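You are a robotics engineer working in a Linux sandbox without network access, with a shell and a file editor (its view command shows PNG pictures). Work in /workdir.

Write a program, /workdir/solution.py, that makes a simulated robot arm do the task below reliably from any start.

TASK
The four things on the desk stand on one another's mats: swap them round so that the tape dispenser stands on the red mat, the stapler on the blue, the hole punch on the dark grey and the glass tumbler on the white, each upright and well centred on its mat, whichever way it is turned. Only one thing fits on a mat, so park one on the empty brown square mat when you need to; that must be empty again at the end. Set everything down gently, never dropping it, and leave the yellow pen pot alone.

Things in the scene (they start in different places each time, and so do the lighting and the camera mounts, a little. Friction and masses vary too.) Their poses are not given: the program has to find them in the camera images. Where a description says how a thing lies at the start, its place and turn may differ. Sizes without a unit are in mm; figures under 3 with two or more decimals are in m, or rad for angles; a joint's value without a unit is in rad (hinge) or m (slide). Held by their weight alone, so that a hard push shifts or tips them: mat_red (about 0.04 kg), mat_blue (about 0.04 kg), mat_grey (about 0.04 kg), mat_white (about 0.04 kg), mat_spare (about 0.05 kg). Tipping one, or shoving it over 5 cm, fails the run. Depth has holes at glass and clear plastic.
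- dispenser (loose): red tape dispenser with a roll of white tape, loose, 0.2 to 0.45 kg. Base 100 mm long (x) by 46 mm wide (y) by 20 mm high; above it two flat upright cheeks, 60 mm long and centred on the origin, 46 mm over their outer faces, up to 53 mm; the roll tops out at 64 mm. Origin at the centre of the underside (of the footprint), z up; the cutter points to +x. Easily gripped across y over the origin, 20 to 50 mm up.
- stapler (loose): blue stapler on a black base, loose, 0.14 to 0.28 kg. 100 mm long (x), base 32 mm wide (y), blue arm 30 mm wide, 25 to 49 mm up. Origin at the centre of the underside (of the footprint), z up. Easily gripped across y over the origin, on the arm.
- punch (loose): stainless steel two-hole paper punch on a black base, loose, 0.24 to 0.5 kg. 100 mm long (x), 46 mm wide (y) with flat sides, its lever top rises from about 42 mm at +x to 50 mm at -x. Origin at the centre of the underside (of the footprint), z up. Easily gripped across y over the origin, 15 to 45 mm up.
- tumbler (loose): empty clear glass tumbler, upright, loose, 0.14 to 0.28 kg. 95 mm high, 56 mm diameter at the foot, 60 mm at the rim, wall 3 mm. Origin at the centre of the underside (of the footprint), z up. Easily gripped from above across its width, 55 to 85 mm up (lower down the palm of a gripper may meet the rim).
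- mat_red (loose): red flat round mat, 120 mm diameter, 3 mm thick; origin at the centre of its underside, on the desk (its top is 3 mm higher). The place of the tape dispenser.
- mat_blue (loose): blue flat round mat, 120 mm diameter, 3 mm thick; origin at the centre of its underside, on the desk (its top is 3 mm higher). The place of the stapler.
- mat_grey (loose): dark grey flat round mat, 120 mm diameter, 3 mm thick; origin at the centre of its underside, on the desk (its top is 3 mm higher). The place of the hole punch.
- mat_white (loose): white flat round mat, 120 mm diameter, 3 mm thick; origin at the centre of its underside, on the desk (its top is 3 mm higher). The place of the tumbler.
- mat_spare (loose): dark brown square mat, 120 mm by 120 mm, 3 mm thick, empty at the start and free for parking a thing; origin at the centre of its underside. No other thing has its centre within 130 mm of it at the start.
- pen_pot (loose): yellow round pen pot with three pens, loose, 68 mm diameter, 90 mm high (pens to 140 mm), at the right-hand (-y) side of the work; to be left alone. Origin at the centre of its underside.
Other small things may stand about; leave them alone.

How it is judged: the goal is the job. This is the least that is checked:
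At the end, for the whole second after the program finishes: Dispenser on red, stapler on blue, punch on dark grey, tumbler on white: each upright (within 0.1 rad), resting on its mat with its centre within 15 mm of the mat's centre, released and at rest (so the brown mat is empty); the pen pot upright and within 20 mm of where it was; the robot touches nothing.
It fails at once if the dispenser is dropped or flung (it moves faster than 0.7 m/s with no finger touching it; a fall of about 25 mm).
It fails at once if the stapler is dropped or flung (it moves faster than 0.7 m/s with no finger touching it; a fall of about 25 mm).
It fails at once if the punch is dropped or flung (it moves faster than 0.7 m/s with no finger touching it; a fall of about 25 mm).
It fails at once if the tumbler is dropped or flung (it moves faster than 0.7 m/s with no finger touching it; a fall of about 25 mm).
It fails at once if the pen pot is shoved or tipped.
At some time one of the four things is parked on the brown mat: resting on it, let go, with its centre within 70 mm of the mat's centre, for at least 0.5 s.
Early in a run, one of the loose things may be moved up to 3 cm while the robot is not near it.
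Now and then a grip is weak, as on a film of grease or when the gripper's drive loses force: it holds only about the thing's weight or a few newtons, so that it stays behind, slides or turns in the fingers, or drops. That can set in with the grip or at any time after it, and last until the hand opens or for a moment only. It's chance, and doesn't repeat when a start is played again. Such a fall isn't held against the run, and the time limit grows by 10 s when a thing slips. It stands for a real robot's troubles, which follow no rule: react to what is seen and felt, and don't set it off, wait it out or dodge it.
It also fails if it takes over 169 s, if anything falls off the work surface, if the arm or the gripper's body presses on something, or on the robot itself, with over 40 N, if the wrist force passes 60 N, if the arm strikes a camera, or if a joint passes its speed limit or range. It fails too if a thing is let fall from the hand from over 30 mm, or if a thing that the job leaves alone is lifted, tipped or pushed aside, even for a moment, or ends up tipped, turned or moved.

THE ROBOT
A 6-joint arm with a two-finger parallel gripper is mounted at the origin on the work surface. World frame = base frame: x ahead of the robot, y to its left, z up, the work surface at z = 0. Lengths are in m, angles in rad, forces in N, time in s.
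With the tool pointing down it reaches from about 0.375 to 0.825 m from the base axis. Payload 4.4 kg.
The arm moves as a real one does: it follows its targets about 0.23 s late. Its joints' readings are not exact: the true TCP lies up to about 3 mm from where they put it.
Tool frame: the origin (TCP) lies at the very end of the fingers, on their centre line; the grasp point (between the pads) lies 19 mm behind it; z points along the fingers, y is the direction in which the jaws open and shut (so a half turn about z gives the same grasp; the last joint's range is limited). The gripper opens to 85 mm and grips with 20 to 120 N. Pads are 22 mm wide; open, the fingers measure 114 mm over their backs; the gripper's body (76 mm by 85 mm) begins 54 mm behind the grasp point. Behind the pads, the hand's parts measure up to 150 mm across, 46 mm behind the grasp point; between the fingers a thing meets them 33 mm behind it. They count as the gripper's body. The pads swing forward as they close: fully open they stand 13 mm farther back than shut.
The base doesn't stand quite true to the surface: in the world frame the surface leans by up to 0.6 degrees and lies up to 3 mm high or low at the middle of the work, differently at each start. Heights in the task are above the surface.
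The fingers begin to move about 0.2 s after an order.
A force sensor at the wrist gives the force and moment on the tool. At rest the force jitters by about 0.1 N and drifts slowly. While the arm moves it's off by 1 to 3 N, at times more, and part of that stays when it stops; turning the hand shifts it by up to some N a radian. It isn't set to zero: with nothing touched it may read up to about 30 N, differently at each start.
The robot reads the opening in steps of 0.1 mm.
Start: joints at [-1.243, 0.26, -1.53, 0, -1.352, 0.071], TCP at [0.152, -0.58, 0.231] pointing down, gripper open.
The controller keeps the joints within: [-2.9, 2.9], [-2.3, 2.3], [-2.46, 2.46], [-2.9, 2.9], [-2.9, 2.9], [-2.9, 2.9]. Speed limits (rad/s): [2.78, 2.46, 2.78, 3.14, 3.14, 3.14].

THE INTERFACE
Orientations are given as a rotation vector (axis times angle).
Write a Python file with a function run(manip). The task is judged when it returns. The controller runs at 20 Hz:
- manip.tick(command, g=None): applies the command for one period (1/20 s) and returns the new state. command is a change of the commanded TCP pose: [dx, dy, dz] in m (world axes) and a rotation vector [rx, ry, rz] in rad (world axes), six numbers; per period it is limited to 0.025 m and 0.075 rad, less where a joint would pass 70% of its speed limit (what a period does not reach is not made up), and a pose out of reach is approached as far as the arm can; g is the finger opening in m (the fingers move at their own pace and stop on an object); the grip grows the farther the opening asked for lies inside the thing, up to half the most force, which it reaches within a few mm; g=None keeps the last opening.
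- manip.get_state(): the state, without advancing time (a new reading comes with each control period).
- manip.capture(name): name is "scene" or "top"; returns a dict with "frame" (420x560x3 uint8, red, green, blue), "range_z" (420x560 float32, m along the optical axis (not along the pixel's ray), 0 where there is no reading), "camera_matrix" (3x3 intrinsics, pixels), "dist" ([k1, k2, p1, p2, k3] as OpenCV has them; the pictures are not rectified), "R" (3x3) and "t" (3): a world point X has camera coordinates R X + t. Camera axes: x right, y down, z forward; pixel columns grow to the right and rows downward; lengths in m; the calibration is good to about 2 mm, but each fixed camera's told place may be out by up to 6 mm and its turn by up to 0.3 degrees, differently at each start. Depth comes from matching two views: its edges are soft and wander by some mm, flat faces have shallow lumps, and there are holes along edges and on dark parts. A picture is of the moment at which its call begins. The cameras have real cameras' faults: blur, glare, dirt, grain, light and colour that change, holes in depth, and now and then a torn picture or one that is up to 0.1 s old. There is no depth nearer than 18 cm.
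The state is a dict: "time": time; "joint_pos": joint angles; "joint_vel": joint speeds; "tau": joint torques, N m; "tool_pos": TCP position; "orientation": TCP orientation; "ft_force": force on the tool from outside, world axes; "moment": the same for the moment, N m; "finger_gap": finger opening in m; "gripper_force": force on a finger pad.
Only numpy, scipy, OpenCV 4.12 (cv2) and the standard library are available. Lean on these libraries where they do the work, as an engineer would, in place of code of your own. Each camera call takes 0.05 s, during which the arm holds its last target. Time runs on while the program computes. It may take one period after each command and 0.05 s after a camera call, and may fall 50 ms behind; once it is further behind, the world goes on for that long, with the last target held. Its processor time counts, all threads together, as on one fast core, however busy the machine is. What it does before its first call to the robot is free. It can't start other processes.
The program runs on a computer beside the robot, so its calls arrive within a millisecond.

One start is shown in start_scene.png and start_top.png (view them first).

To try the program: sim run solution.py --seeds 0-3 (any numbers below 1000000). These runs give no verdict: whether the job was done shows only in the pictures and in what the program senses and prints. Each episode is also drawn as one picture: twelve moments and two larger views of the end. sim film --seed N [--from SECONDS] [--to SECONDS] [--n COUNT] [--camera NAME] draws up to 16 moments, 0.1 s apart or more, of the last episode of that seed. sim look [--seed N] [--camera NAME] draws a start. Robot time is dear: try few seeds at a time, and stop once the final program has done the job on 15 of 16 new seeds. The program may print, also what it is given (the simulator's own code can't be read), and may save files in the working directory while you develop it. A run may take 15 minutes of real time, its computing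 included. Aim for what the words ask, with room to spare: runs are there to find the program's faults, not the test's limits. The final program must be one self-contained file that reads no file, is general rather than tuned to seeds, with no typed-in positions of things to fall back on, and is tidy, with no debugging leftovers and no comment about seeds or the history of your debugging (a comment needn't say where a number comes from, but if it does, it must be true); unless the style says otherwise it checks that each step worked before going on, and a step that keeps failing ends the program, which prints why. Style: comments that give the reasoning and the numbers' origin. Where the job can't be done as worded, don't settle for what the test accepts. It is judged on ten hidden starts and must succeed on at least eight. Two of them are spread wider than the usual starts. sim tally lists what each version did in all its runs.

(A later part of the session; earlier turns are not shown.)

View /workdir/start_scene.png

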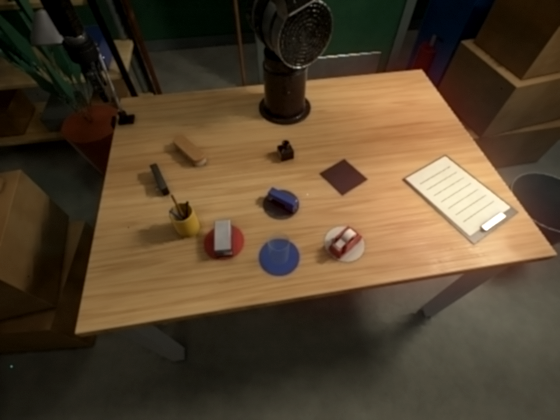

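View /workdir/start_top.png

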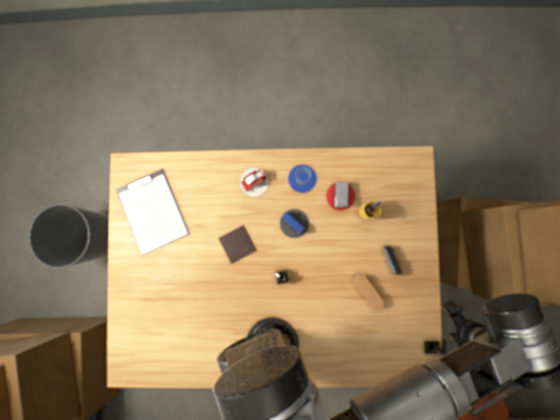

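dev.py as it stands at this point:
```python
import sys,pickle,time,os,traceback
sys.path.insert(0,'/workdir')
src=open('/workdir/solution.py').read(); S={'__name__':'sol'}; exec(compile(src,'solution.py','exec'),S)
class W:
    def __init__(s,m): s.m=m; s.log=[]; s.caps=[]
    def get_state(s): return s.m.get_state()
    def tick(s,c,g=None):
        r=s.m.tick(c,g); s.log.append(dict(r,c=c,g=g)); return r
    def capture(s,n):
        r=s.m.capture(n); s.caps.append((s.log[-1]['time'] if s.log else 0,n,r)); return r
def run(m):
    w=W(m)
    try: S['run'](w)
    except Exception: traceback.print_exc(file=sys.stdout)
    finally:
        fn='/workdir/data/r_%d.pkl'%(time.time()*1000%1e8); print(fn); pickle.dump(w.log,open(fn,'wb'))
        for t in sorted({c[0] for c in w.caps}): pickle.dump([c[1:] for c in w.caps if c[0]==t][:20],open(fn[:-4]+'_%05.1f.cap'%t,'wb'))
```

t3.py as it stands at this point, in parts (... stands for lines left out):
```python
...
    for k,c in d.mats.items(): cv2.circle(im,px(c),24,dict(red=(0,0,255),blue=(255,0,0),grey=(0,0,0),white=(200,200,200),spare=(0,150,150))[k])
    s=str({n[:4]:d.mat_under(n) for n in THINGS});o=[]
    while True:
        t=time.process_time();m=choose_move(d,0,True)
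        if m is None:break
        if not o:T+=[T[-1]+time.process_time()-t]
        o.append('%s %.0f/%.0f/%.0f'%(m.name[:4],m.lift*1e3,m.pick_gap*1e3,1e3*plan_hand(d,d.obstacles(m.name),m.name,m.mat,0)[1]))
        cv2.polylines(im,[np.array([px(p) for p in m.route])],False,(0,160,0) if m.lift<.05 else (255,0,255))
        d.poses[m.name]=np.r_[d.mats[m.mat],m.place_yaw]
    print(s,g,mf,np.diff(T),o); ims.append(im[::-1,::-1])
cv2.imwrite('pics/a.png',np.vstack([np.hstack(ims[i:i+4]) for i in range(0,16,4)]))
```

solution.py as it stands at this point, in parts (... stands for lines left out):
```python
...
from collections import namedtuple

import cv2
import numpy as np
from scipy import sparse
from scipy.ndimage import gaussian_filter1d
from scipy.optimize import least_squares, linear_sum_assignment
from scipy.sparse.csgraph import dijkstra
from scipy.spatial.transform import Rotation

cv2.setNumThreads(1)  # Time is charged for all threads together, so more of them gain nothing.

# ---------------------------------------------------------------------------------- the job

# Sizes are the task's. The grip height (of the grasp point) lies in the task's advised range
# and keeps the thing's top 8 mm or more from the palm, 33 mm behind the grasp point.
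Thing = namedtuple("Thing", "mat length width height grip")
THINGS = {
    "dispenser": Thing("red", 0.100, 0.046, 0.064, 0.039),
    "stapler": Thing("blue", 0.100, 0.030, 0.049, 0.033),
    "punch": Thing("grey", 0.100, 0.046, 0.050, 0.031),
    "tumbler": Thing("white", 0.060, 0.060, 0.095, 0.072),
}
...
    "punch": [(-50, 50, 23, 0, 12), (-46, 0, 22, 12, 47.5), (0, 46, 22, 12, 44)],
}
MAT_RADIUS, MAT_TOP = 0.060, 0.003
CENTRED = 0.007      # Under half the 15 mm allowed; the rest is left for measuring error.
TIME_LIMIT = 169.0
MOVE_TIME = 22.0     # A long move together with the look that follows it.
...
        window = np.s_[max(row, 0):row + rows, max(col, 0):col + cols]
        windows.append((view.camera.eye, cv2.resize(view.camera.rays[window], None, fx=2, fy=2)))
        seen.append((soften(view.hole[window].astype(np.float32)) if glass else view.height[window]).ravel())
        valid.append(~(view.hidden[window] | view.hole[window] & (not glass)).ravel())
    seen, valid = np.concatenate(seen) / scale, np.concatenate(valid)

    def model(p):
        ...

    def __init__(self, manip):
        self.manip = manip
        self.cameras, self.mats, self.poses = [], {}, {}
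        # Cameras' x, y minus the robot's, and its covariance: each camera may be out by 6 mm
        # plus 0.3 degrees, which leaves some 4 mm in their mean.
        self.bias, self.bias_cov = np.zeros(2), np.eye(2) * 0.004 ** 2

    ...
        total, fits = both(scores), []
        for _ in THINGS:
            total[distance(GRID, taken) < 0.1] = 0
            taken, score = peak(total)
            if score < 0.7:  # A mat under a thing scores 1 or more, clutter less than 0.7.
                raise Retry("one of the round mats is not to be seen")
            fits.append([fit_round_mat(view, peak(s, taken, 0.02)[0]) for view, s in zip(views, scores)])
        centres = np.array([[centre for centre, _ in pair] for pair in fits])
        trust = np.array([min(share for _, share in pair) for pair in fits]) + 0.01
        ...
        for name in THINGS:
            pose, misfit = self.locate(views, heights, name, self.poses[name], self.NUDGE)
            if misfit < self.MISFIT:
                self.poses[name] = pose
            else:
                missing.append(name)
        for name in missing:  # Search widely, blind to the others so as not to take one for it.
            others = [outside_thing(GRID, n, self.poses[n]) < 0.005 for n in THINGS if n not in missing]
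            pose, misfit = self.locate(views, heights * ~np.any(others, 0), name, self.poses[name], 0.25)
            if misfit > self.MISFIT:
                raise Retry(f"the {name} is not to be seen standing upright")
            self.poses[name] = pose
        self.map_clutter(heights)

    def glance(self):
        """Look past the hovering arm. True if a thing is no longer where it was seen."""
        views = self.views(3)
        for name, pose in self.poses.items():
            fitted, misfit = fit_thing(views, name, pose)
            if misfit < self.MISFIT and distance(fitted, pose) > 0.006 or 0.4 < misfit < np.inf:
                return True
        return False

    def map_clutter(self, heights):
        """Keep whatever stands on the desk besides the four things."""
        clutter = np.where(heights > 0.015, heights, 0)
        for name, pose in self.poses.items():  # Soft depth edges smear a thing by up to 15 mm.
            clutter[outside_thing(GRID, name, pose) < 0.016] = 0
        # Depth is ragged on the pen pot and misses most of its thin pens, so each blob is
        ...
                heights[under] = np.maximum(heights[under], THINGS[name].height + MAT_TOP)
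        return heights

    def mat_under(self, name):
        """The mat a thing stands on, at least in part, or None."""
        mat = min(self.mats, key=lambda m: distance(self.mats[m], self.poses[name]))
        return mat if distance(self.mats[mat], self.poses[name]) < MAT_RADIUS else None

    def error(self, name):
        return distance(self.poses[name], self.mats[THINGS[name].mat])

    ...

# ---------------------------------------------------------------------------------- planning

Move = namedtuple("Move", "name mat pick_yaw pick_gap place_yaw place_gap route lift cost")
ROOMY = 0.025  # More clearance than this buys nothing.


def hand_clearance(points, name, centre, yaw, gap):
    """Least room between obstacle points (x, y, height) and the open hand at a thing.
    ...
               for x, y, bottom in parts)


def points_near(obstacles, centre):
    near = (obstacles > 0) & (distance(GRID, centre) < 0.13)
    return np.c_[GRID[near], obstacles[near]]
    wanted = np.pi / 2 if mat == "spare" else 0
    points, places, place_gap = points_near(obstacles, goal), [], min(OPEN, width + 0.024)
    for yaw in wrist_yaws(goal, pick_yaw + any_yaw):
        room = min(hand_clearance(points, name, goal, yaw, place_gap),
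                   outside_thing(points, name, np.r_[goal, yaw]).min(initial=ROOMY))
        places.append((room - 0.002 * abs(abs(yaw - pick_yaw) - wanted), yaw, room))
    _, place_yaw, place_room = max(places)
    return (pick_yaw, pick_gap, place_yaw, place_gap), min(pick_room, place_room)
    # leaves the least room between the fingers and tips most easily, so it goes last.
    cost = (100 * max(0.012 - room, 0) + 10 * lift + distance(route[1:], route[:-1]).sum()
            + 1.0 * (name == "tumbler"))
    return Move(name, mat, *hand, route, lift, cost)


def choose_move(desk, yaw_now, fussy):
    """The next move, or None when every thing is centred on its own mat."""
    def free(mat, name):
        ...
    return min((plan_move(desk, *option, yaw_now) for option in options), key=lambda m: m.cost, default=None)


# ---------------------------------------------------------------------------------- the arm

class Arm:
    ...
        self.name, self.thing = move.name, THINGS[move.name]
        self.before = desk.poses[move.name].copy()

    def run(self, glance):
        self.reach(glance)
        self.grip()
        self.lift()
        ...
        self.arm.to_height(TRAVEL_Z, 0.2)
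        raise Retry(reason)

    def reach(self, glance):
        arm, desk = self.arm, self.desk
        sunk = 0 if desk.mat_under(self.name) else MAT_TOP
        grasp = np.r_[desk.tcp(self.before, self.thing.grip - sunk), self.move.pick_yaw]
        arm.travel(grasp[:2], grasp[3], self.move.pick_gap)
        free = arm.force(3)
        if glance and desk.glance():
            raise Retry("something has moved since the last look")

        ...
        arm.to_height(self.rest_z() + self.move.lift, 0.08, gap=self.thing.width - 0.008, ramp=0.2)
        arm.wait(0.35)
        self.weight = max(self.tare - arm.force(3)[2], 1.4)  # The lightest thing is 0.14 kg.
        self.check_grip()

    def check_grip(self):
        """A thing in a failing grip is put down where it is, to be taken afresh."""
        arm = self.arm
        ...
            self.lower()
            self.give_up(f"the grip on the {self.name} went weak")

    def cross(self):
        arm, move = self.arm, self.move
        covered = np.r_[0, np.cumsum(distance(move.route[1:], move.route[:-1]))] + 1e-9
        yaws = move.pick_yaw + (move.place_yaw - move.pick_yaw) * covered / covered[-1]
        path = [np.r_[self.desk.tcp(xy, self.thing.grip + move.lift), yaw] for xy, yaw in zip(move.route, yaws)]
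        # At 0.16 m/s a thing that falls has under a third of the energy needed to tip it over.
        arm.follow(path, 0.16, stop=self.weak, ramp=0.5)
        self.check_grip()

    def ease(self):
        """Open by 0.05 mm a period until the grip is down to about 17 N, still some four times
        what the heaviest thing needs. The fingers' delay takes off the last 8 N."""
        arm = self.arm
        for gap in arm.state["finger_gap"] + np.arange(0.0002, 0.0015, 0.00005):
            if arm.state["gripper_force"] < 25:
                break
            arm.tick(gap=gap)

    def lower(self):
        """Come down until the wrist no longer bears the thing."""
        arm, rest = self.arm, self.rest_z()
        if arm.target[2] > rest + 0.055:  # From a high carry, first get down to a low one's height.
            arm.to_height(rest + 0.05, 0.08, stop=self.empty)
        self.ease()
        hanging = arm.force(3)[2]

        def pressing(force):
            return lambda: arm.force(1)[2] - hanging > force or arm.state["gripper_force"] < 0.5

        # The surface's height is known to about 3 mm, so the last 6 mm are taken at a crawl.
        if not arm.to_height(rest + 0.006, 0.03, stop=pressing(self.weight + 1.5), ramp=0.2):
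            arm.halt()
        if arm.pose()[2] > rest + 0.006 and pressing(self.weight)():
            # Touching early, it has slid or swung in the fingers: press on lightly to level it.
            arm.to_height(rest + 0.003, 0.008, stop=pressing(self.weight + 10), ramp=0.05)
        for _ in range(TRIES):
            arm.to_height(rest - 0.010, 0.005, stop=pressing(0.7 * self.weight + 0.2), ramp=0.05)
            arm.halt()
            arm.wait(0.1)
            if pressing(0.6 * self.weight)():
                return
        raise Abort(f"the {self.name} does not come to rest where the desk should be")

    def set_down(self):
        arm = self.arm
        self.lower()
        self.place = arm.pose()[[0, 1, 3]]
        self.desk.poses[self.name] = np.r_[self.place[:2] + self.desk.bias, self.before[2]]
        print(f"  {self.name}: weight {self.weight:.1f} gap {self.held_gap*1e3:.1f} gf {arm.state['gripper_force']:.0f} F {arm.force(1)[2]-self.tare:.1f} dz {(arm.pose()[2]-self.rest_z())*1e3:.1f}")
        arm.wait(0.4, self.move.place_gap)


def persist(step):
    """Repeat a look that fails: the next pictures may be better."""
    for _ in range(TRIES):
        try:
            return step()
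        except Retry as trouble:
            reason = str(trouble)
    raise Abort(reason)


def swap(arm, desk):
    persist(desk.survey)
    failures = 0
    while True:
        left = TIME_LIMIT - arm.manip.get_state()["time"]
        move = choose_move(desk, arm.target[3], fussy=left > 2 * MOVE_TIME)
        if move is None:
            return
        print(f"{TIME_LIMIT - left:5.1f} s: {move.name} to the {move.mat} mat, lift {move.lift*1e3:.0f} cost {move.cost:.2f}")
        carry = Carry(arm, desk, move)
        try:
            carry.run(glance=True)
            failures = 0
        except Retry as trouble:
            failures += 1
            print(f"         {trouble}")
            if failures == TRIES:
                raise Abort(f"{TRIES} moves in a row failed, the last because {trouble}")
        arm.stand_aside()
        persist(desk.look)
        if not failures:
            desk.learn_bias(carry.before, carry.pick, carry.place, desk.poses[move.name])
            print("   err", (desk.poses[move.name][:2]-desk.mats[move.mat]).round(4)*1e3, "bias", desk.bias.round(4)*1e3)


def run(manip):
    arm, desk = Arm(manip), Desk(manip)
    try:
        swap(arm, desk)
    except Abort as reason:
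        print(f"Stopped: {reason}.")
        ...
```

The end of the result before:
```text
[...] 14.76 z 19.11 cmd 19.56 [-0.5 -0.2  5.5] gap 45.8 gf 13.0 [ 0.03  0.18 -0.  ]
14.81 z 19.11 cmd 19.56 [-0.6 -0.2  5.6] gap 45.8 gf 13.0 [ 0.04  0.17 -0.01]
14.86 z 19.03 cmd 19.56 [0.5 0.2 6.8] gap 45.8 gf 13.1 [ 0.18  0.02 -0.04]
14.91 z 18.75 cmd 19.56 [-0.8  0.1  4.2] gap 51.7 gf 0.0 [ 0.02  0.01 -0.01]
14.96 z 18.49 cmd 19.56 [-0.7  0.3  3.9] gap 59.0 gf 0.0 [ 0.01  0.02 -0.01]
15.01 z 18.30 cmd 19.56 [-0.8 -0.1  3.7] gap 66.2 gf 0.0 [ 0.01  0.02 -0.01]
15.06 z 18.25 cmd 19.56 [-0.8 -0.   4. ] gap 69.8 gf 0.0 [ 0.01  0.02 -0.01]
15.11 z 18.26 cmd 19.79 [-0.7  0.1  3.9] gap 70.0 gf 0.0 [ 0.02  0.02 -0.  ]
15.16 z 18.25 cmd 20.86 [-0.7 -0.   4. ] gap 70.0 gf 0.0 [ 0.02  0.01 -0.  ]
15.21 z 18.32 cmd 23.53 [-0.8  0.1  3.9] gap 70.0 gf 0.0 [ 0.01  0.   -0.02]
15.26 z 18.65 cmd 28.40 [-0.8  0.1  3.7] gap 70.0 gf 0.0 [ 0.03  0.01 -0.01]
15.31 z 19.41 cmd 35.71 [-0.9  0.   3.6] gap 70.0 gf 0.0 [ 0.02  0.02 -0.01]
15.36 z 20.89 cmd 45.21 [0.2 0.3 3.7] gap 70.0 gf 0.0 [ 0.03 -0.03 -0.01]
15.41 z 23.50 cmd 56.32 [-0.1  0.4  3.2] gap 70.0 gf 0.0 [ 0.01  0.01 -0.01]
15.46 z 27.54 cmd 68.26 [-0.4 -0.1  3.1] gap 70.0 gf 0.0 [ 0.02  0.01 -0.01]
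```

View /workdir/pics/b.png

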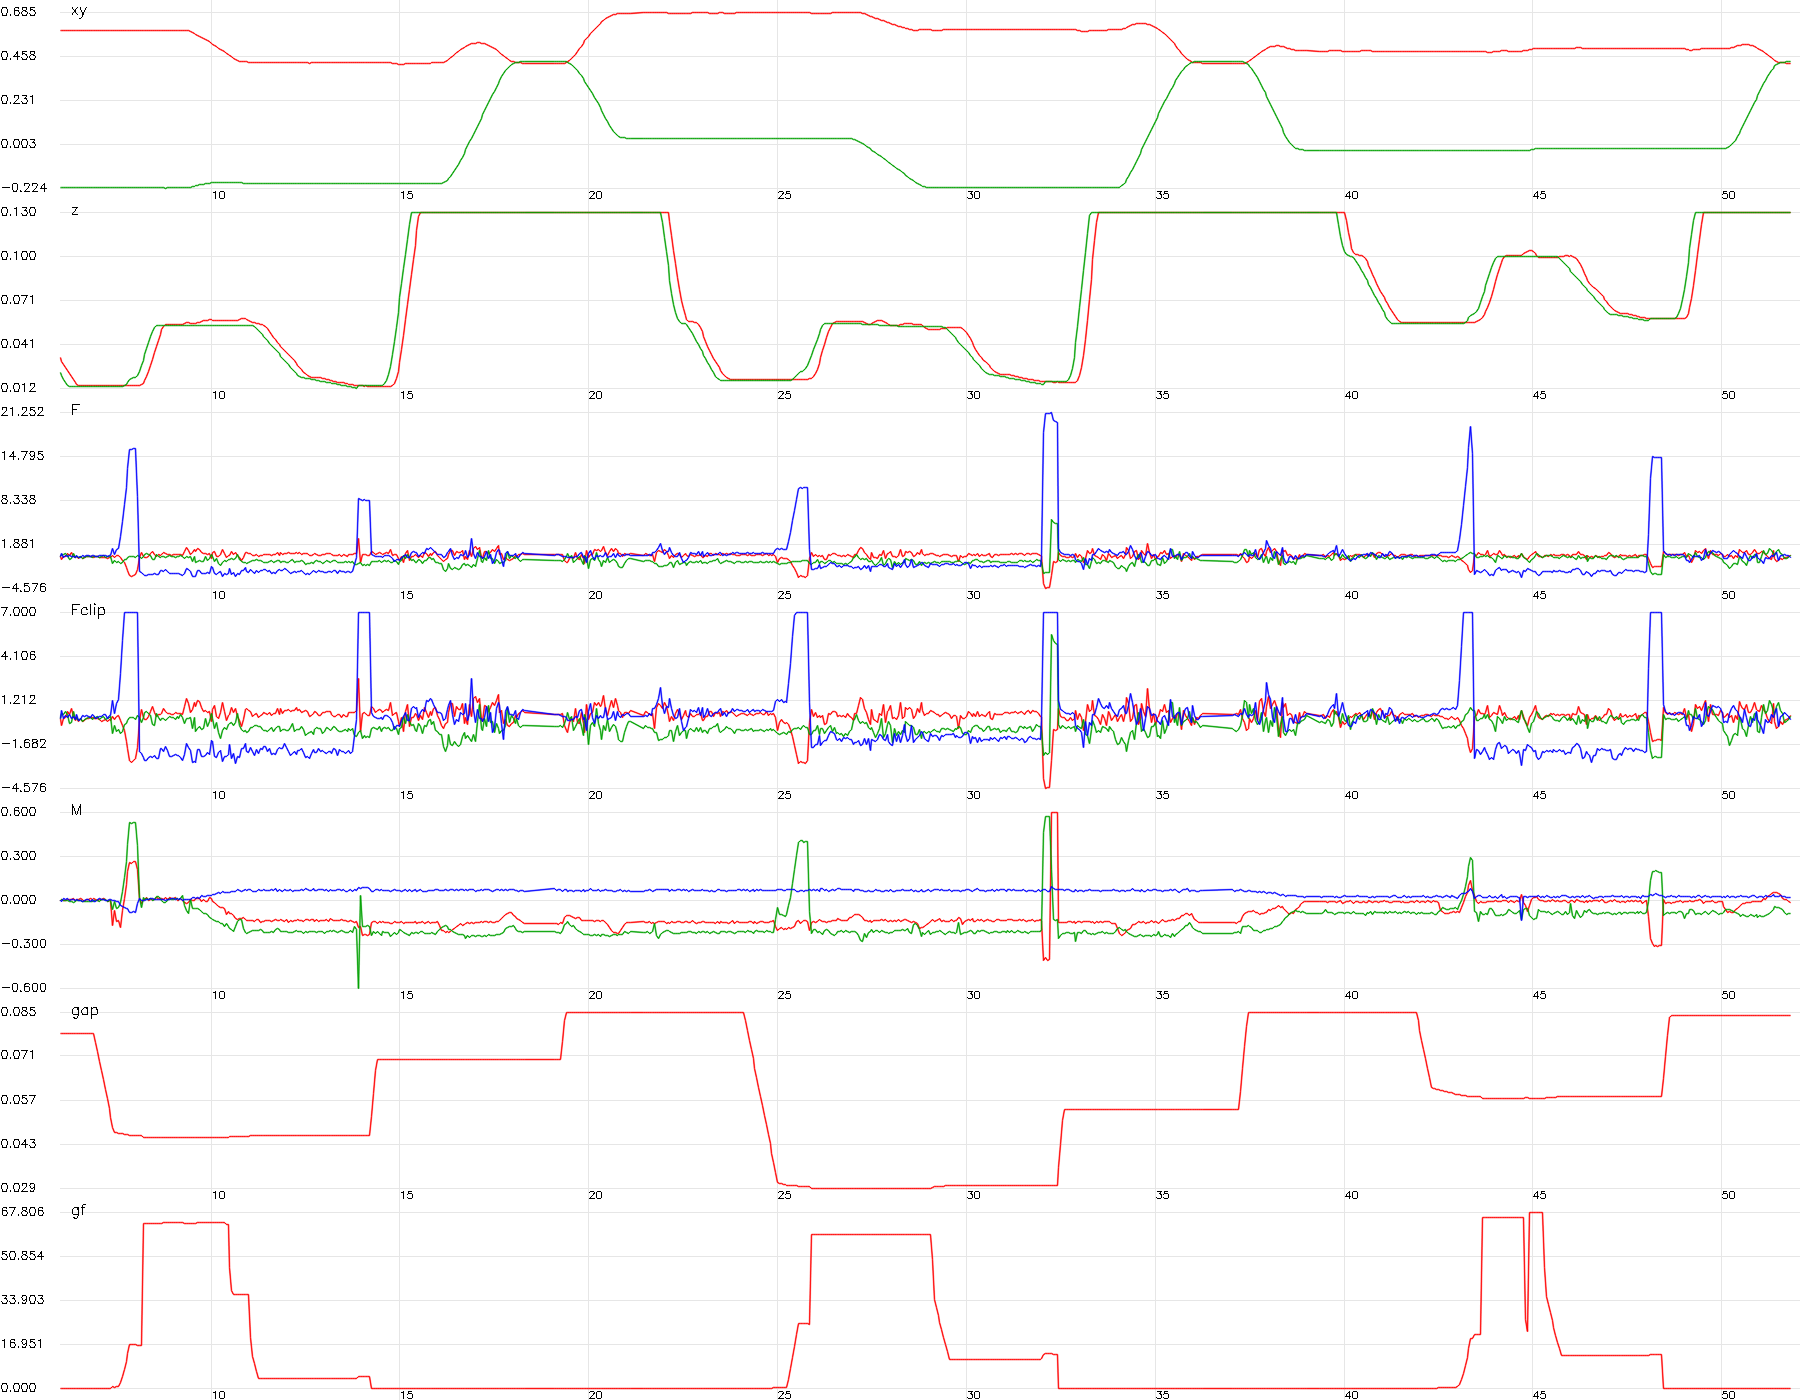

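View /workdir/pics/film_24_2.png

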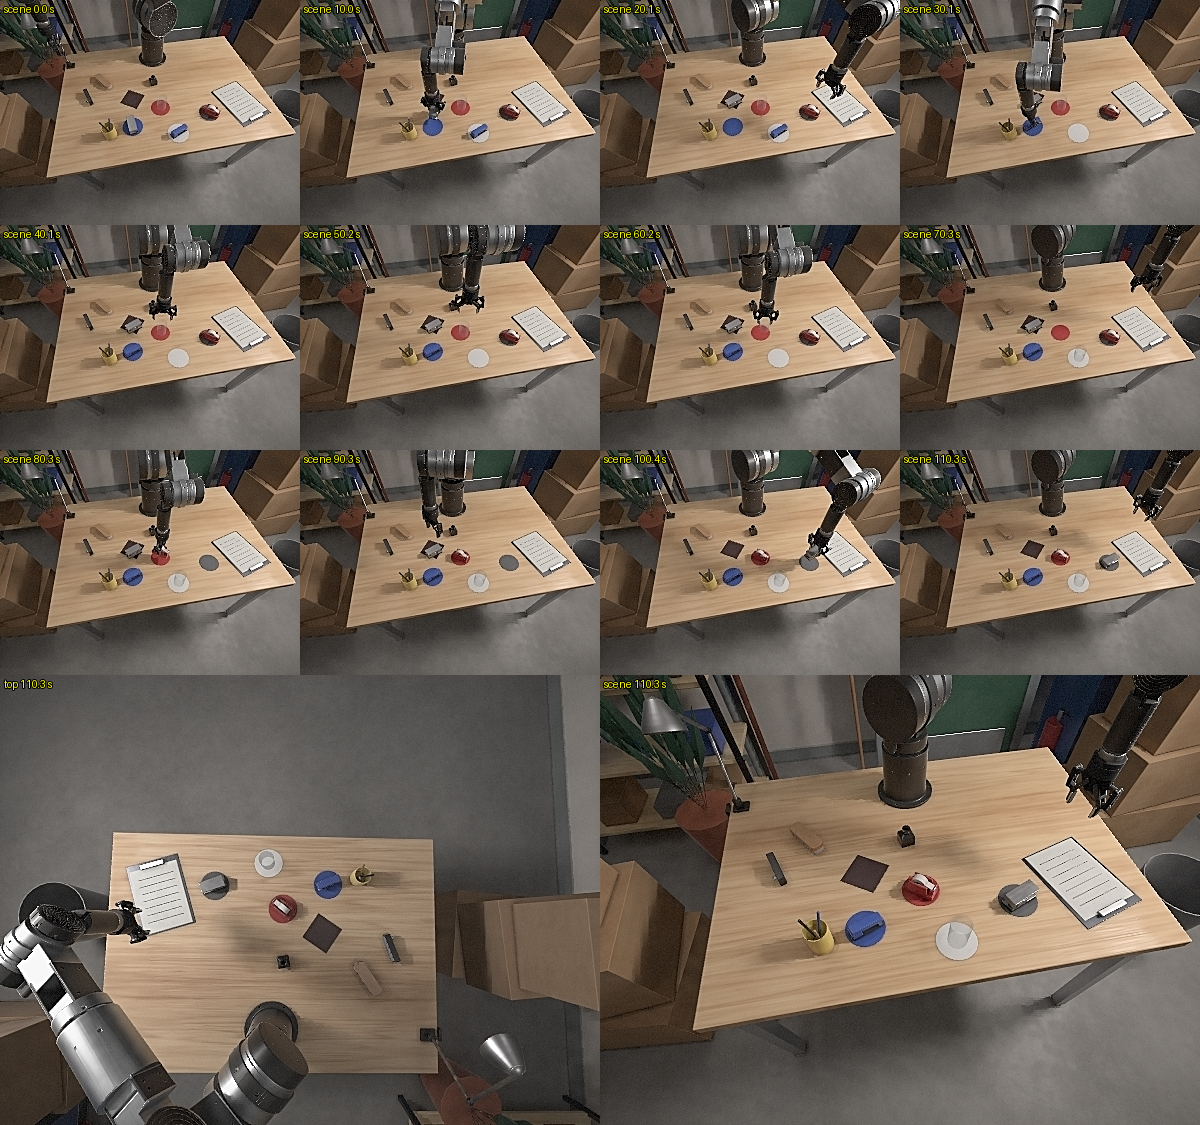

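```bash
cd /workdir; python3 - <<'E'
s=open('solution.py').read()
def rep(a,b):
    global s
    assert s.count(a)==1,(s.count(a),a); s=s.replace(a,b)
def between(a,b,new):
    global s
    i=s.index(a); j=s.index(b,i); s=s[:i]+new+s[j:]

rep('''        valid.append(~(view.hidden[window] | view.hole[window] & (not glass)).ravel())
''','''        # Pixels on a neighbour, which may stand in front of the thing, say nothing about it.
        points = view.camera.eye + view.depth[window][..., None] * view.camera.rays[window]
        neighbour = (view.height[window] > 0.025) & (distance(points, pose) > reach + 0.008)
        valid.append(~(view.hidden[window] | neighbour | view.hole[window] & (not glass)).ravel())
''')
rep('''            taken, score = peak(total)
            if score < 0.7:  # A mat under a thing scores 1 or more, clutter less than 0.7.
                raise Retry("one of the round mats is not to be seen")
''','''            taken, _ = peak(total)  # A false mat would be found out by having nothing on it.
''')
rep('''        self.cameras, self.mats, self.poses = [], {}, {}
''','''        self.cameras, self.mats, self.poses = [], {}, {}
        self.has_parked = False
''')
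rep('''            self.poses[name] = pose
        self.map_clutter(heights)

    def glance''','''            self.poses[name] = pose
        self.map_clutter(heights)
        self.has_parked |= any(self.mat_under(name, ON_MAT) == "spare" for name in THINGS)

    def glance''')
between("    def mat_under(","    def error(",'''    def mat_under(self, name, within=MAT_RADIUS):
        """The mat whose centre is within a distance of a thing's, or None."""
        mat = min(self.mats, key=lambda m: distance(self.mats[m], self.poses[name]))
        return mat if distance(self.mats[mat], self.poses[name]) < within else None

''')
rep('''CENTRED = 0.007 ''','''ON_MAT = 0.030       # Farther than this from a mat's centre, a thing does not stand fairly on it.
CENTRED = 0.007 ''')
rep("place_gap route lift cost","place_gap room route lift cost")
rep("return Move(name, mat, *hand, route, lift, cost)","return Move(name, mat, *hand, room, route, lift, cost)")
between("def choose_move(","# ---------------------------------------------------------------------------------- the arm",'''def choose_move(desk, yaw_now, tolerance):
    """The next move, or None when every thing is within the tolerance on its own mat."""
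    def free(mat, name):
        return all(outside_thing(desk.mats[mat], other, desk.poses[other]) > 0.025
                   for other in THINGS if other != name)

    def home(names):
        return [(name, THINGS[name].mat) for name in names if free(THINGS[name].mat, name)]

    def park(names):
        return [(name, "spare") for name in names if free("spare", name)]

    def best(options):
        return min((plan_move(desk, *option, yaw_now) for option in options), key=lambda m: m.cost, default=None)

    off_centre = [name for name in THINGS if desk.error(name) > tolerance]
    if not off_centre:
        return None
    away = [name for name in THINGS if desk.mat_under(name) != THINGS[name].mat]
    strays = [name for name in THINGS if desk.mat_under(name, ON_MAT) is None]
    # Strays come first, since they are in the way. Otherwise a thing goes home if its mat is
    # free, and one is parked if none is. The bare desk must not stand in for the brown mat.
    first = [] if desk.has_parked else park(strays) or park(away)
    move = best(first or home(strays) or park(strays) or home(away) or park(away) or home(off_centre))
    if move is None or move.room < SQUEEZE:
        # A thing that has been pushed off centre may be crowding the rest: put it back first.
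        tidy = best([(name, desk.mat_under(name)) for name in THINGS
                     if desk.mat_under(name) and not desk.mat_under(name, 0.015)])
        if tidy and (move is None or tidy.room > move.room):
            move = tidy
    if move is None:
        raise Abort("no mat is free for the " + " or the ".join(off_centre))
    return move


''')
rep("ROOMY = 0.025  # More clearance than this buys nothing.\n","ROOMY = 0.025    # More clearance than this buys nothing.\nSQUEEZE = 0.005  # With less, the errors of cameras and arm may well add up to a touch.\n")
rep('''        room = min(hand_clearance(points, name, goal, yaw, place_gap),
                   outside_thing(points, name, np.r_[goal, yaw]).min(initial=ROOMY))
''','''        room = set_down_clearance(points, name, goal, yaw, place_gap)
''')
rep('''def points_near(''','''def set_down_clearance(points, name, centre, yaw, gap):
    """The same for the thing and the hand together."""
    return min(hand_clearance(points, name, centre, yaw, gap),
               outside_thing(points, name, np.r_[centre[:2], yaw]).min(initial=ROOMY))


def points_near(''')

between("    def check_grip(self):","    def set_down(self):",'''    def cross(self):
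        """Follow the route. Should the grip fail, stop at the first clear spot and put the thing
        down there, to be taken afresh: it may have slid, and a slow fall beats a moving one."""
        arm, desk, move = self.arm, self.desk, self.move
        obstacles = desk.obstacles(self.name)
        covered = np.r_[0, np.cumsum(distance(move.route[1:], move.route[:-1]))] + 1e-9
        yaws = move.pick_yaw + (move.place_yaw - move.pick_yaw) * covered / covered[-1]
        path = [np.r_[desk.tcp(xy, self.thing.grip + move.lift), yaw] for xy, yaw in zip(move.route, yaws)]
        failing = self.weak()

        def must_stop():
            nonlocal failing
            failing = failing or self.weak()
            if not failing:
                return False
            spot = arm.target[:2] + desk.bias  # Where the lagging arm would come to rest.
            return self.empty() or SQUEEZE < set_down_clearance(
                points_near(obstacles, spot), self.name, spot, arm.target[3], move.place_gap)

        # At 0.16 m/s a thing that falls has under a third of the energy needed to tip it over.
        arrived = not failing and arm.follow(path, 0.16, stop=must_stop, ramp=0.5)
        desk.poses[self.name] = np.r_[arm.target[:2] + desk.bias, self.before[2]]
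        if not arrived:
            arm.wait(0.25)
            if self.empty():
                self.give_up(f"the {self.name} slipped out of the fingers")
            self.lower()
            self.give_up(f"the grip on the {self.name} went weak")

    def ease(self):
        """Slacken the grip to about 15 N, still several times what the heaviest thing needs.
        It falls by some 50 N for each mm of opening, so the ramp of 0.05 mm a period starts
        where it would be 45 N and stops 12 N early, to allow for the fingers' delay."""
        arm = self.arm
        start = arm.state["finger_gap"] + (arm.state["gripper_force"] - 45) / 50e3 - 0.0002
        for gap in start + np.arange(0, 0.0015, 0.00005):
            if arm.state["gripper_force"] < 27:
                break
            arm.tick(gap=gap)

    def lower(self):
        """Come down until the wrist no longer bears the thing."""
        arm, rest = self.arm, self.rest_z()
        if arm.target[2] > rest + 0.055:  # From a high carry, first get down to a low one's height.
            arm.to_height(rest + 0.05, 0.08, stop=self.empty)
        self.ease()
        hanging = arm.force(3)[2]

        def descend(z, speed, force, ramp=0.05):
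            """Down to z, unless the desk pushes back with the force or the thing is lost."""
            def stop():
                return arm.force(1)[2] - hanging > force or arm.state["gripper_force"] < 0.5

            if not stop() and arm.target[2] > z and not arm.to_height(z, speed, stop=stop, ramp=ramp):
                arm.halt()
            return stop

        # The surface's height is known to about 3 mm, so the end is taken at a crawl. A thing
        # that has swung in the fingers touches early with one end; the middle stage levels it.
        descend(rest + 0.006, 0.03, self.weight + 1.5, ramp=0.2)
        descend(rest + 0.002, 0.006, self.weight + 8)
        for _ in range(TRIES):
            landed = descend(rest - 0.010, 0.0035, 0.7 * self.weight + 0.2)
            arm.wait(0.1)
            if landed():  # Still so at rest: it was no jitter of the sensor.
                return
        raise Abort(f"the {self.name} does not come to rest where the desk should be")

''')
rep("        self.check_grip()\n","")
rep("        self.desk.poses[self.name] = np.r_[self.place[:2] + self.desk.bias, self.before[2]]\n","")
rep('''        print(f"  {self.name}: weight {self.weight:.1f} gap {self.held_gap*1e3:.1f} gf {arm.state['gripper_force']:.0f} F {arm.force(1)[2]-self.tare:.1f} dz {(arm.pose()[2]-self.rest_z())*1e3:.1f}")\n''',"")
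rep("    def run(self, glance):\n        self.reach(glance)","    def run(self):\n        self.reach()")
rep("def reach(self, glance)","def reach(self)")
rep("if glance and desk.glance():","if desk.glance():")
between("    def glance(self):","    def map_clutter",'''    def glance(self):
        """Look past the hovering arm. True if a thing is no longer where it was seen. A poor
        view can say so too, so the full look that follows is not doubted a second time."""
        if self.doubted:
            self.doubted = False
            return False
        views = self.views(3)
        for name, pose in self.poses.items():
            fitted, misfit = fit_thing(views, name, pose)
            self.doubted |= bool(misfit < np.inf and (distance(fitted, pose) > 0.006 or misfit > 0.4))
        return self.doubted

''')
rep("        self.has_parked = False\n","        self.has_parked = self.doubted = False\n")
between("def swap(","def run(manip)",'''def swap(arm, desk):
    persist(desk.survey)
    failures = 0
    while True:
        now = arm.manip.get_state()["time"]
        # Without the time for one more move and a mishap, only a real miss is worth a move.
        tolerance = CENTRED if TIME_LIMIT - now > 1.5 * MOVE_TIME else ALLOWED - 0.002
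        move = choose_move(desk, arm.target[3], tolerance)
        if move is None:
            return
        if now > 1.5 * TIME_LIMIT:
            raise Abort("the moves are leading nowhere and the time is long up")
        print(f"{now:5.1f} s: {move.name} to the {move.mat} mat")
        carry = Carry(arm, desk, move)
        try:
            carry.run()
            failures = 0
        except Retry as trouble:
            failures += 1
            print(f"         {trouble}")
            if failures == TRIES:
                raise Abort(f"{TRIES} moves in a row failed, the last because {trouble}")
        arm.stand_aside()
        persist(desk.look)
        if not failures:
            desk.learn_bias(carry.before, carry.pick, carry.place, desk.poses[move.name])


''')
rep("CENTRED = 0.007      # Under half the 15 mm allowed; the rest is left for measuring error.","ALLOWED = 0.015      # How far off centre the task lets a thing end up.\nCENTRED = 0.007      # What is aimed for; the rest is left for measuring error.")
open('solution.py','w').write(s)

d=open('dev.py').read()
d=d.replace("class W:",'''import numpy as np
np.set_printoptions(precision=1,suppress=True)
D,C=S['Desk'],S['Carry']
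_look,_lower,_fit,_gl,_run=D.look,C.lower,S['fit_thing'],D.glance,C.run
FITS=[]
def fit(v,n,p):
    r=_fit(v,n,p); FITS.append('%s %.2f/%.0f'%(n[:2],r[1],1e3*np.linalg.norm(r[0][:2]-p[:2]))); return r
S['fit_thing']=fit
def look(s):
    P={k:v.copy() for k,v in {**s.poses,**s.mats}.items()}; FITS.clear()
    try:_look(s)
    finally: print('      look',FITS,{k:((v-P[k])[:2]*1e3) for k,v in {**s.poses,**s.mats}.items() if np.linalg.norm((v-P[k])[:2])>.003},'bias',s.bias*1e3)
def gl(s):
    FITS.clear(); r=_gl(s); print('      glance',FITS); return r
def lower(s):
    _lower(s); a=s.arm; print('      w %.1f gf %.0f F %.1f dz %.1f lift %.0f room %.0f'%(s.weight,a.state['gripper_force'],a.force(1)[2]-s.tare,(a.pose()[2]-s.rest_z())*1e3,s.move.lift*1e3,s.move.room*1e3))
D.look,C.lower,D.glance=look,lower,gl
class W:''')
open('dev.py','w').write(d)
E
sed -i 's/choose_move(d,0,True)/choose_move(d,0,.007)/; s/d.poses\[m.name\]=np.r_\[d.mats\[m.mat\],m.place_yaw\]/&;d.has_parked=True/' t3.py; OMP_NUM_THREADS=1 python3 t3.py | cut -c66-; rm data/r_*.cap; sim run dev.py --seeds 6-9
```

```text
False [0.11 0.11 0.12 0.08] [1.52 0.4  0.12 0.09] ['punc 41/85/25', 'disp 47/85/25', 'punc 41/85/25', 'stap 38/85/25', 'tumb 45/85/25', 'stap 38/85/25']
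False [0.11 0.12 0.13 0.1 ] [1.5  0.42 0.09 0.09] ['punc 41/78/22', 'stap 38/85/25', 'tumb 45/85/25', 'disp 47/85/25', 'punc 82/85/25']
False [0.12 0.11 0.11 0.1 ] [1.49 0.38 0.08 0.1 ] ['punc 41/85/25', 'stap 38/85/25', 'punc 41/85/25', 'disp 47/85/25', 'tumb 45/85/25', 'disp 47/85/25']
False [0.12 0.14 0.12 0.09] [1.52 0.38 0.1  0.08] ['disp 47/85/25', 'punc 41/85/20', 'stap 38/85/25', 'tumb 45/85/25', 'disp 47/85/25']
False [0.14 0.08 0.13 0.08] [1.43 0.41 0.09 0.08] ['stap 38/85/25', 'tumb 45/85/25', 'stap 38/85/25', 'disp 47/85/25', 'punc 41/85/25', 'disp 47/85/25']
False [0.13 0.1  0.11 0.09] [1.45 0.41 0.09 0.09] ['disp 47/85/25', 'punc 41/85/25', 'disp 47/85/25', 'stap 61/85/25', 'tumb 45/85/25', 'stap 38/85/25']
False [0.12 0.09 0.15 0.09] [1.39 0.4  0.09 0.08] ['stap 38/74/25', 'tumb 45/85/25', 'stap 38/85/25', 'punc 41/85/25', 'disp 47/85/25', 'punc 41/85/25']
False [0.13 0.11 0.1  0.08] [1.49 0.41 0.11 0.08] ['punc 41/85/25', 'stap 38/85/25', 'punc 41/78/25', 'disp 47/85/25', 'tumb 45/85/25', 'disp 47/85/25']
False [0.12 0.1  0.11 0.07] [1.36 0.39 0.09 0.08] ['disp 47/85/25', 'tumb 45/85/25', 'disp 47/85/25', 'stap 38/42/10', 'punc 41/85/25', 'stap 38/85/25']
False [0.12 0.12 0.16 0.1 ] [1.33 0.41 0.1  0.08] ['stap 38/85/25', 'punc 113/85/25', 'disp 47/85/25', 'tumb 45/85/25', 'stap 38/85/25']
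False [0.15 0.11 0.09 0.1 ] [1.43 0.42 0.1  0.08] ['stap 38/85/25', 'tumb 45/85/25', 'stap 38/85/25', 'punc 41/85/25', 'disp 55/85/25', 'punc 41/85/25']
False [0.11 0.1  0.11 0.08] [1.34 0.39 0.09 0.08] ['stap 38/85/25', 'tumb 45/85/25', 'stap 38/85/25', 'punc 41/78/25', 'disp 47/85/25', 'punc 41/85/25']
False [0.09 0.17 0.11 0.1 ] [1.39 0.42 0.09 0.08] ['stap 38/85/25', 'tumb 45/85/25', 'stap 38/85/25', 'disp 47/85/25', 'punc 63/85/25', 'disp 47/85/25']
False [0.11 0.11 0.1  0.09] [1.37 0.42 0.1  0.08] ['stap 38/85/25', 'punc 41/85/25', 'stap 38/85/25', 'disp 47/85/25', 'tumb 45/85/25', 'disp 47/85/25']
False [0.12 0.11 0.13 0.07] [1.35 0.42 0.08 0.09] ['punc 41/85/25', 'disp 47/85/25', 'tumb 45/85/25', 'stap 38/85/25', 'punc 41/85/25']
False [0.13 0.1  0.13 0.12] [1.46 0.36 0.11 0.08] ['stap 38/85/25', 'punc 41/85/25', 'disp 47/85/25', 'tumb 45/85/25', 'stap 38/85/25']
seed 6: ran (113.92 s, 3.22 s of it while the program computed)
  peaks (forces smoothed over 0.04 s; joint_speed as a share of its limit): {'wrist_N': 21.43, 'joint_speed': 0.44}
  printed:
      1.8 s: dispenser to the spare mat
          glance ['di 0.11/1', 'st 0.09/1', 'pu 0.12/0', 'tu 0.06/1']
          w 2.8 gf 15 F 11.6 dz 0.5 lift 47 room 25
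          look ['di 0.12/2', 'st 0.10/3', 'pu 0.11/2', 'tu 0.08/3'] {'dispenser': array([ 3., -2.])} bias [0. 0.]
     20.7 s: punch to the grey mat
          glance ['di 0.12/1', 'st 0.10/0', 'pu 0.12/0', 'tu inf/1']
          w 3.7 gf 20 F 12.9 dz 0.8 lift 41 room 25
          look ['di 0.12/3', 'st 0.11/4', 'pu 0.12/3', 'tu 0.09/2'] {} bias [ 2.  -2.1]
     38.1 s: dispenser to the red mat
          glance ['di 0.08/0', 'st 0.09/1', 'pu 0.10/2', 'tu 0.08/0']
          w 3.0 gf 17 F 8.0 dz 0.7 lift 47 room 25
          look ['di 0.11/1', 'st 0.09/1', 'pu 0.12/2', 'tu 0.08/3'] {'dispenser': array([-0. ,  3.3])} bias [ 1.6 -1.6]
     57.0 s: stapler to the spare mat
          glance ['di 0.11/0', 'st 0.09/0', 'pu 0.12/0', 'tu 0.09/0']
          w 2.7 gf 17 F 15.4 dz -0.3 lift 61 room 25
          look ['di 0.11/2', 'st 0.13/2', 'pu 0.12/3', 'tu 0.08/2'] {'stapler': array([ 3. , -2.1])} bias [ 1.8 -1.5]
     78.7 s: tumbler to the white mat
          glance ['di 0.11/0', 'st 0.13/1', 'pu 0.11/0', 'tu 0.07/0']
          w 1.6 gf 20 F 10.3 dz 0.9 lift 45 room 25
          look ['di 0.11/2', 'st 0.14/2', 'pu 0.12/3', 'tu 0.09/4'] {} bias [ 2.3 -2.3]
     94.5 s: stapler to the blue mat
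          glance ['di 0.11/0', 'st 0.11/0', 'pu 0.11/2', 'tu 0.09/0']
          w 2.6 gf 18 F 18.8 dz 1.5 lift 38 room 25
          look ['di 0.11/2', 'st 0.12/2', 'pu 0.11/3', 'tu 0.08/3'] {} bias [ 1.9 -1.2]
    Done; off centre by dispenser 3.7 mm, stapler 2.6 mm, punch 1.1 mm, tumbler 2.5 mm
    /workdir/data/r_19177062.pkl
seed 7: ran (111.32 s, 3.52 s of it while the program computed)
  peaks (forces smoothed over 0.04 s; joint_speed as a share of its limit): {'wrist_N': 20.78, 'joint_speed': 0.45}
  printed:
      1.9 s: stapler to the spare mat
          glance ['di 0.14/0', 'st 0.09/0', 'pu 0.13/0', 'tu 0.06/0']
          w 2.3 gf 17 F 15.4 dz 0.6 lift 38 room 25
          look ['di 0.13/3', 'st 0.11/0', 'pu 0.13/2', 'tu 0.08/3'] {'spare': array([-2.5,  2.5])} bias [0. 0.]
     20.2 s: tumbler to the white mat
          glance ['di 0.13/0', 'st 0.12/0', 'pu 0.13/0', 'tu 0.07/0']
          w 2.0 gf 19 F 8.6 dz 0.5 lift 45 room 25
          look ['di 0.14/2', 'st 0.11/0', 'pu 0.13/2', 'tu 0.08/1'] {} bias [ 1.6 -1. ]
     37.4 s: stapler to the blue mat
          glance ['di 0.14/0', 'st 0.10/0', 'pu 0.13/0', 'tu 0.08/0']
          w 2.2 gf 20 F 12.8 dz 0.9 lift 38 room 25
          look ['di 0.13/0', 'st 0.12/3', 'pu 0.12/3', 'tu 0.08/1'] {'spare': array([ 2.5, -2.5])} bias [ 1.4 -0.1]
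     54.4 s: dispenser to the spare mat
          glance ['di 0.14/0', 'st 0.12/1', 'pu 0.13/0', 'tu 0.05/1']
          w 3.5 gf 16 F 12.4 dz 0.6 lift 47 room 25
          look ['di 0.11/1', 'st 0.11/3', 'pu 0.12/2', 'tu 0.08/1'] {} bias [ 1.9 -0.2]
     72.3 s: punch to the grey mat
          glance ['di 0.12/0', 'st 0.13/0', 'pu 0.10/2', 'tu 0.08/0']
          w 4.4 gf 19 F 12.5 dz 0.9 lift 41 room 25
          look ['di 0.12/0', 'st 0.12/3', 'pu 0.17/2', 'tu 0.08/2'] {} bias [1.7 0.2]
     90.8 s: dispenser to the red mat
          glance ['di 0.11/1', 'st 0.12/1', 'pu 0.16/1', 'tu 0.08/0']
          w 3.4 gf 21 F 10.6 dz 0.3 lift 47 room 25
          look ['di 0.15/3', 'st 0.12/5', 'pu 0.16/2', 'tu 0.08/1'] {} bias [1.7 0.2]
    Done; off centre by dispenser 1.7 mm, stapler 1.1 mm, punch 2.3 mm, tumbler 0.9 mm
    /workdir/data/r_19175270.pkl
seed 8: ran (123.53 s, 3.28 s of it while the program computed)
  peaks (forces smoothed over 0.04 s; joint_speed as a share of its limit): {'wrist_N': 23.1, 'joint_speed': 0.46}
  printed:
      1.8 s: dispenser to the spare mat
          glance ['di 0.12/2', 'st 0.12/0', 'pu 0.12/0', 'tu 0.07/0']
          w 3.5 gf 15 F 3.7 dz 0.5 lift 47 room 25
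          look ['di 0.11/1', 'st 0.09/1', 'pu 0.13/3', 'tu 0.07/3'] {'dispenser': array([9.4, 4.6])} bias [0. 0.]
     20.3 s: tumbler to the white mat
          glance ['di 0.12/0', 'st 0.11/0', 'pu 0.14/0', 'tu 0.08/0']
          w 2.2 gf 23 F 2.1 dz 2.1 lift 45 room 25
             the grip on the tumbler went weak
          look ['di 0.11/1', 'st 0.10/2', 'pu 0.13/3', 'tu 0.07/3'] {} bias [ 5.7 -0.8]
     34.8 s: tumbler to the white mat
          glance ['di 0.11/0', 'st 0.11/0', 'pu 0.14/0', 'tu 0.06/0']
          w 2.3 gf 15 F 17.7 dz 0.9 lift 45 room 25
          look ['di 0.11/1', 'st 0.10/2', 'pu 0.13/3', 'tu 0.08/3'] {} bias [ 5.7 -0.8]
     51.9 s: dispenser to the red mat
          glance ['di 0.11/1', 'st 0.11/0', 'pu 0.12/0', 'tu 0.05/0']
          w 3.1 gf 18 F 8.0 dz 0.3 lift 47 room 25
          look ['di 0.12/2', 'st 0.11/2', 'pu 0.13/3', 'tu 0.08/3'] {} bias [ 5.7 -0.6]
     69.3 s: stapler to the spare mat
          glance ['di 0.09/1', 'st 0.10/0', 'pu 0.13/0', 'tu 0.08/0']
          w 1.9 gf 16 F 9.4 dz 1.1 lift 38 room 10
          look ['di 0.12/1', 'st 0.14/2', 'pu 0.13/3', 'tu 0.07/3'] {} bias [ 6.3 -0.8]
     85.7 s: punch to the grey mat
          glance ['di 0.13/0', 'st 0.13/1', 'pu 0.13/2', 'tu 0.08/0']
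          w 3.6 gf 17 F 15.5 dz 0.7 lift 41 room 25
          look ['di 0.12/2', 'st 0.13/3', 'pu 0.12/2', 'tu 0.07/3'] {'punch': array([-0.6, -3. ])} bias [ 6.4 -1.1]
    103.2 s: stapler to the blue mat
          glance ['di 0.12/0', 'st 0.15/0', 'pu 0.11/0', 'tu 0.05/0']
          w 1.7 gf 16 F 13.6 dz 0.2 lift 38 room 25
          look ['di 0.12/1', 'st 0.11/2', 'pu 0.12/3', 'tu 0.07/3'] {} bias [ 6.1 -2. ]
    Done; off centre by dispenser 2.6 mm, stapler 0.6 mm, punch 2.8 mm, tumbler 0.2 mm
    /workdir/data/r_19194159.pkl
seed 9: ran (96.32 s, 3.12 s of it while the program computed)
  peaks (forces smoothed over 0.04 s; joint_speed as a share of its limit): {'wrist_N': 25.06, 'joint_speed': 0.39}
  printed:
      1.9 s: stapler to the spare mat
          glance ['di 0.11/1', 'st 0.12/0', 'pu 0.15/0', 'tu 0.10/0']
          w 2.1 gf 17 F 4.0 dz 1.0 lift 38 room 25
          look ['di 0.11/1', 'st 0.08/3', 'pu 0.15/2', 'tu 0.10/2'] {} bias [0. 0.]
     20.4 s: punch to the grey mat
          glance ['di 0.12/0', 'st 0.09/1', 'pu 0.11/2', 'tu 0.10/0']
          w 3.7 gf 17 F 9.8 dz -1.2 lift 67 room 25
          look ['di 0.11/2', 'st 0.09/3', 'pu 0.14/2', 'tu 0.10/2'] {} bias [1.9 0.6]
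     43.4 s: dispenser to the red mat
          glance ['di 0.10/0', 'st 0.07/1', 'pu 0.14/0', 'tu 0.07/1']
          w 2.8 gf 17 F 20.8 dz 1.3 lift 47 room 25
          look ['di 0.12/2', 'st 0.09/2', 'pu 0.15/2', 'tu 0.11/2'] {} bias [2.1 0.6]
     62.1 s: tumbler to the white mat
          glance ['di 0.13/0', 'st 0.10/0', 'pu 0.15/0', 'tu 0.07/1']
          w 2.1 gf 20 F 14.2 dz 1.0 lift 45 room 25
          look ['di 0.11/2', 'st 0.08/3', 'pu 0.15/2', 'tu 0.10/2'] {} bias [2.1 0.6]
     78.5 s: stapler to the blue mat
          glance ['di 0.12/0', 'st 0.09/0', 'pu 0.14/1', 'tu 0.11/0']
          w 2.1 gf 18 F 25.0 dz 1.1 lift 38 room 25
          look ['di 0.11/2', 'st 0.10/2', 'pu 0.14/2', 'tu 0.10/1'] {} bias [2.1 0.7]
    Done; off centre by dispenser 0.3 mm, stapler 1.4 mm, punch 3.3 mm, tumbler 0.9 mm
    /workdir/data/r_19160811.pkl
seed 6 drawn, picture: /workdir/pics/film_28_6.png
seed 7 drawn, picture: /workdir/pics/film_28_7.png
seed 8 drawn, picture: /workdir/pics/film_28_8.png
seed 9 drawn, picture: /workdir/pics/film_28_9.png
4 run
```

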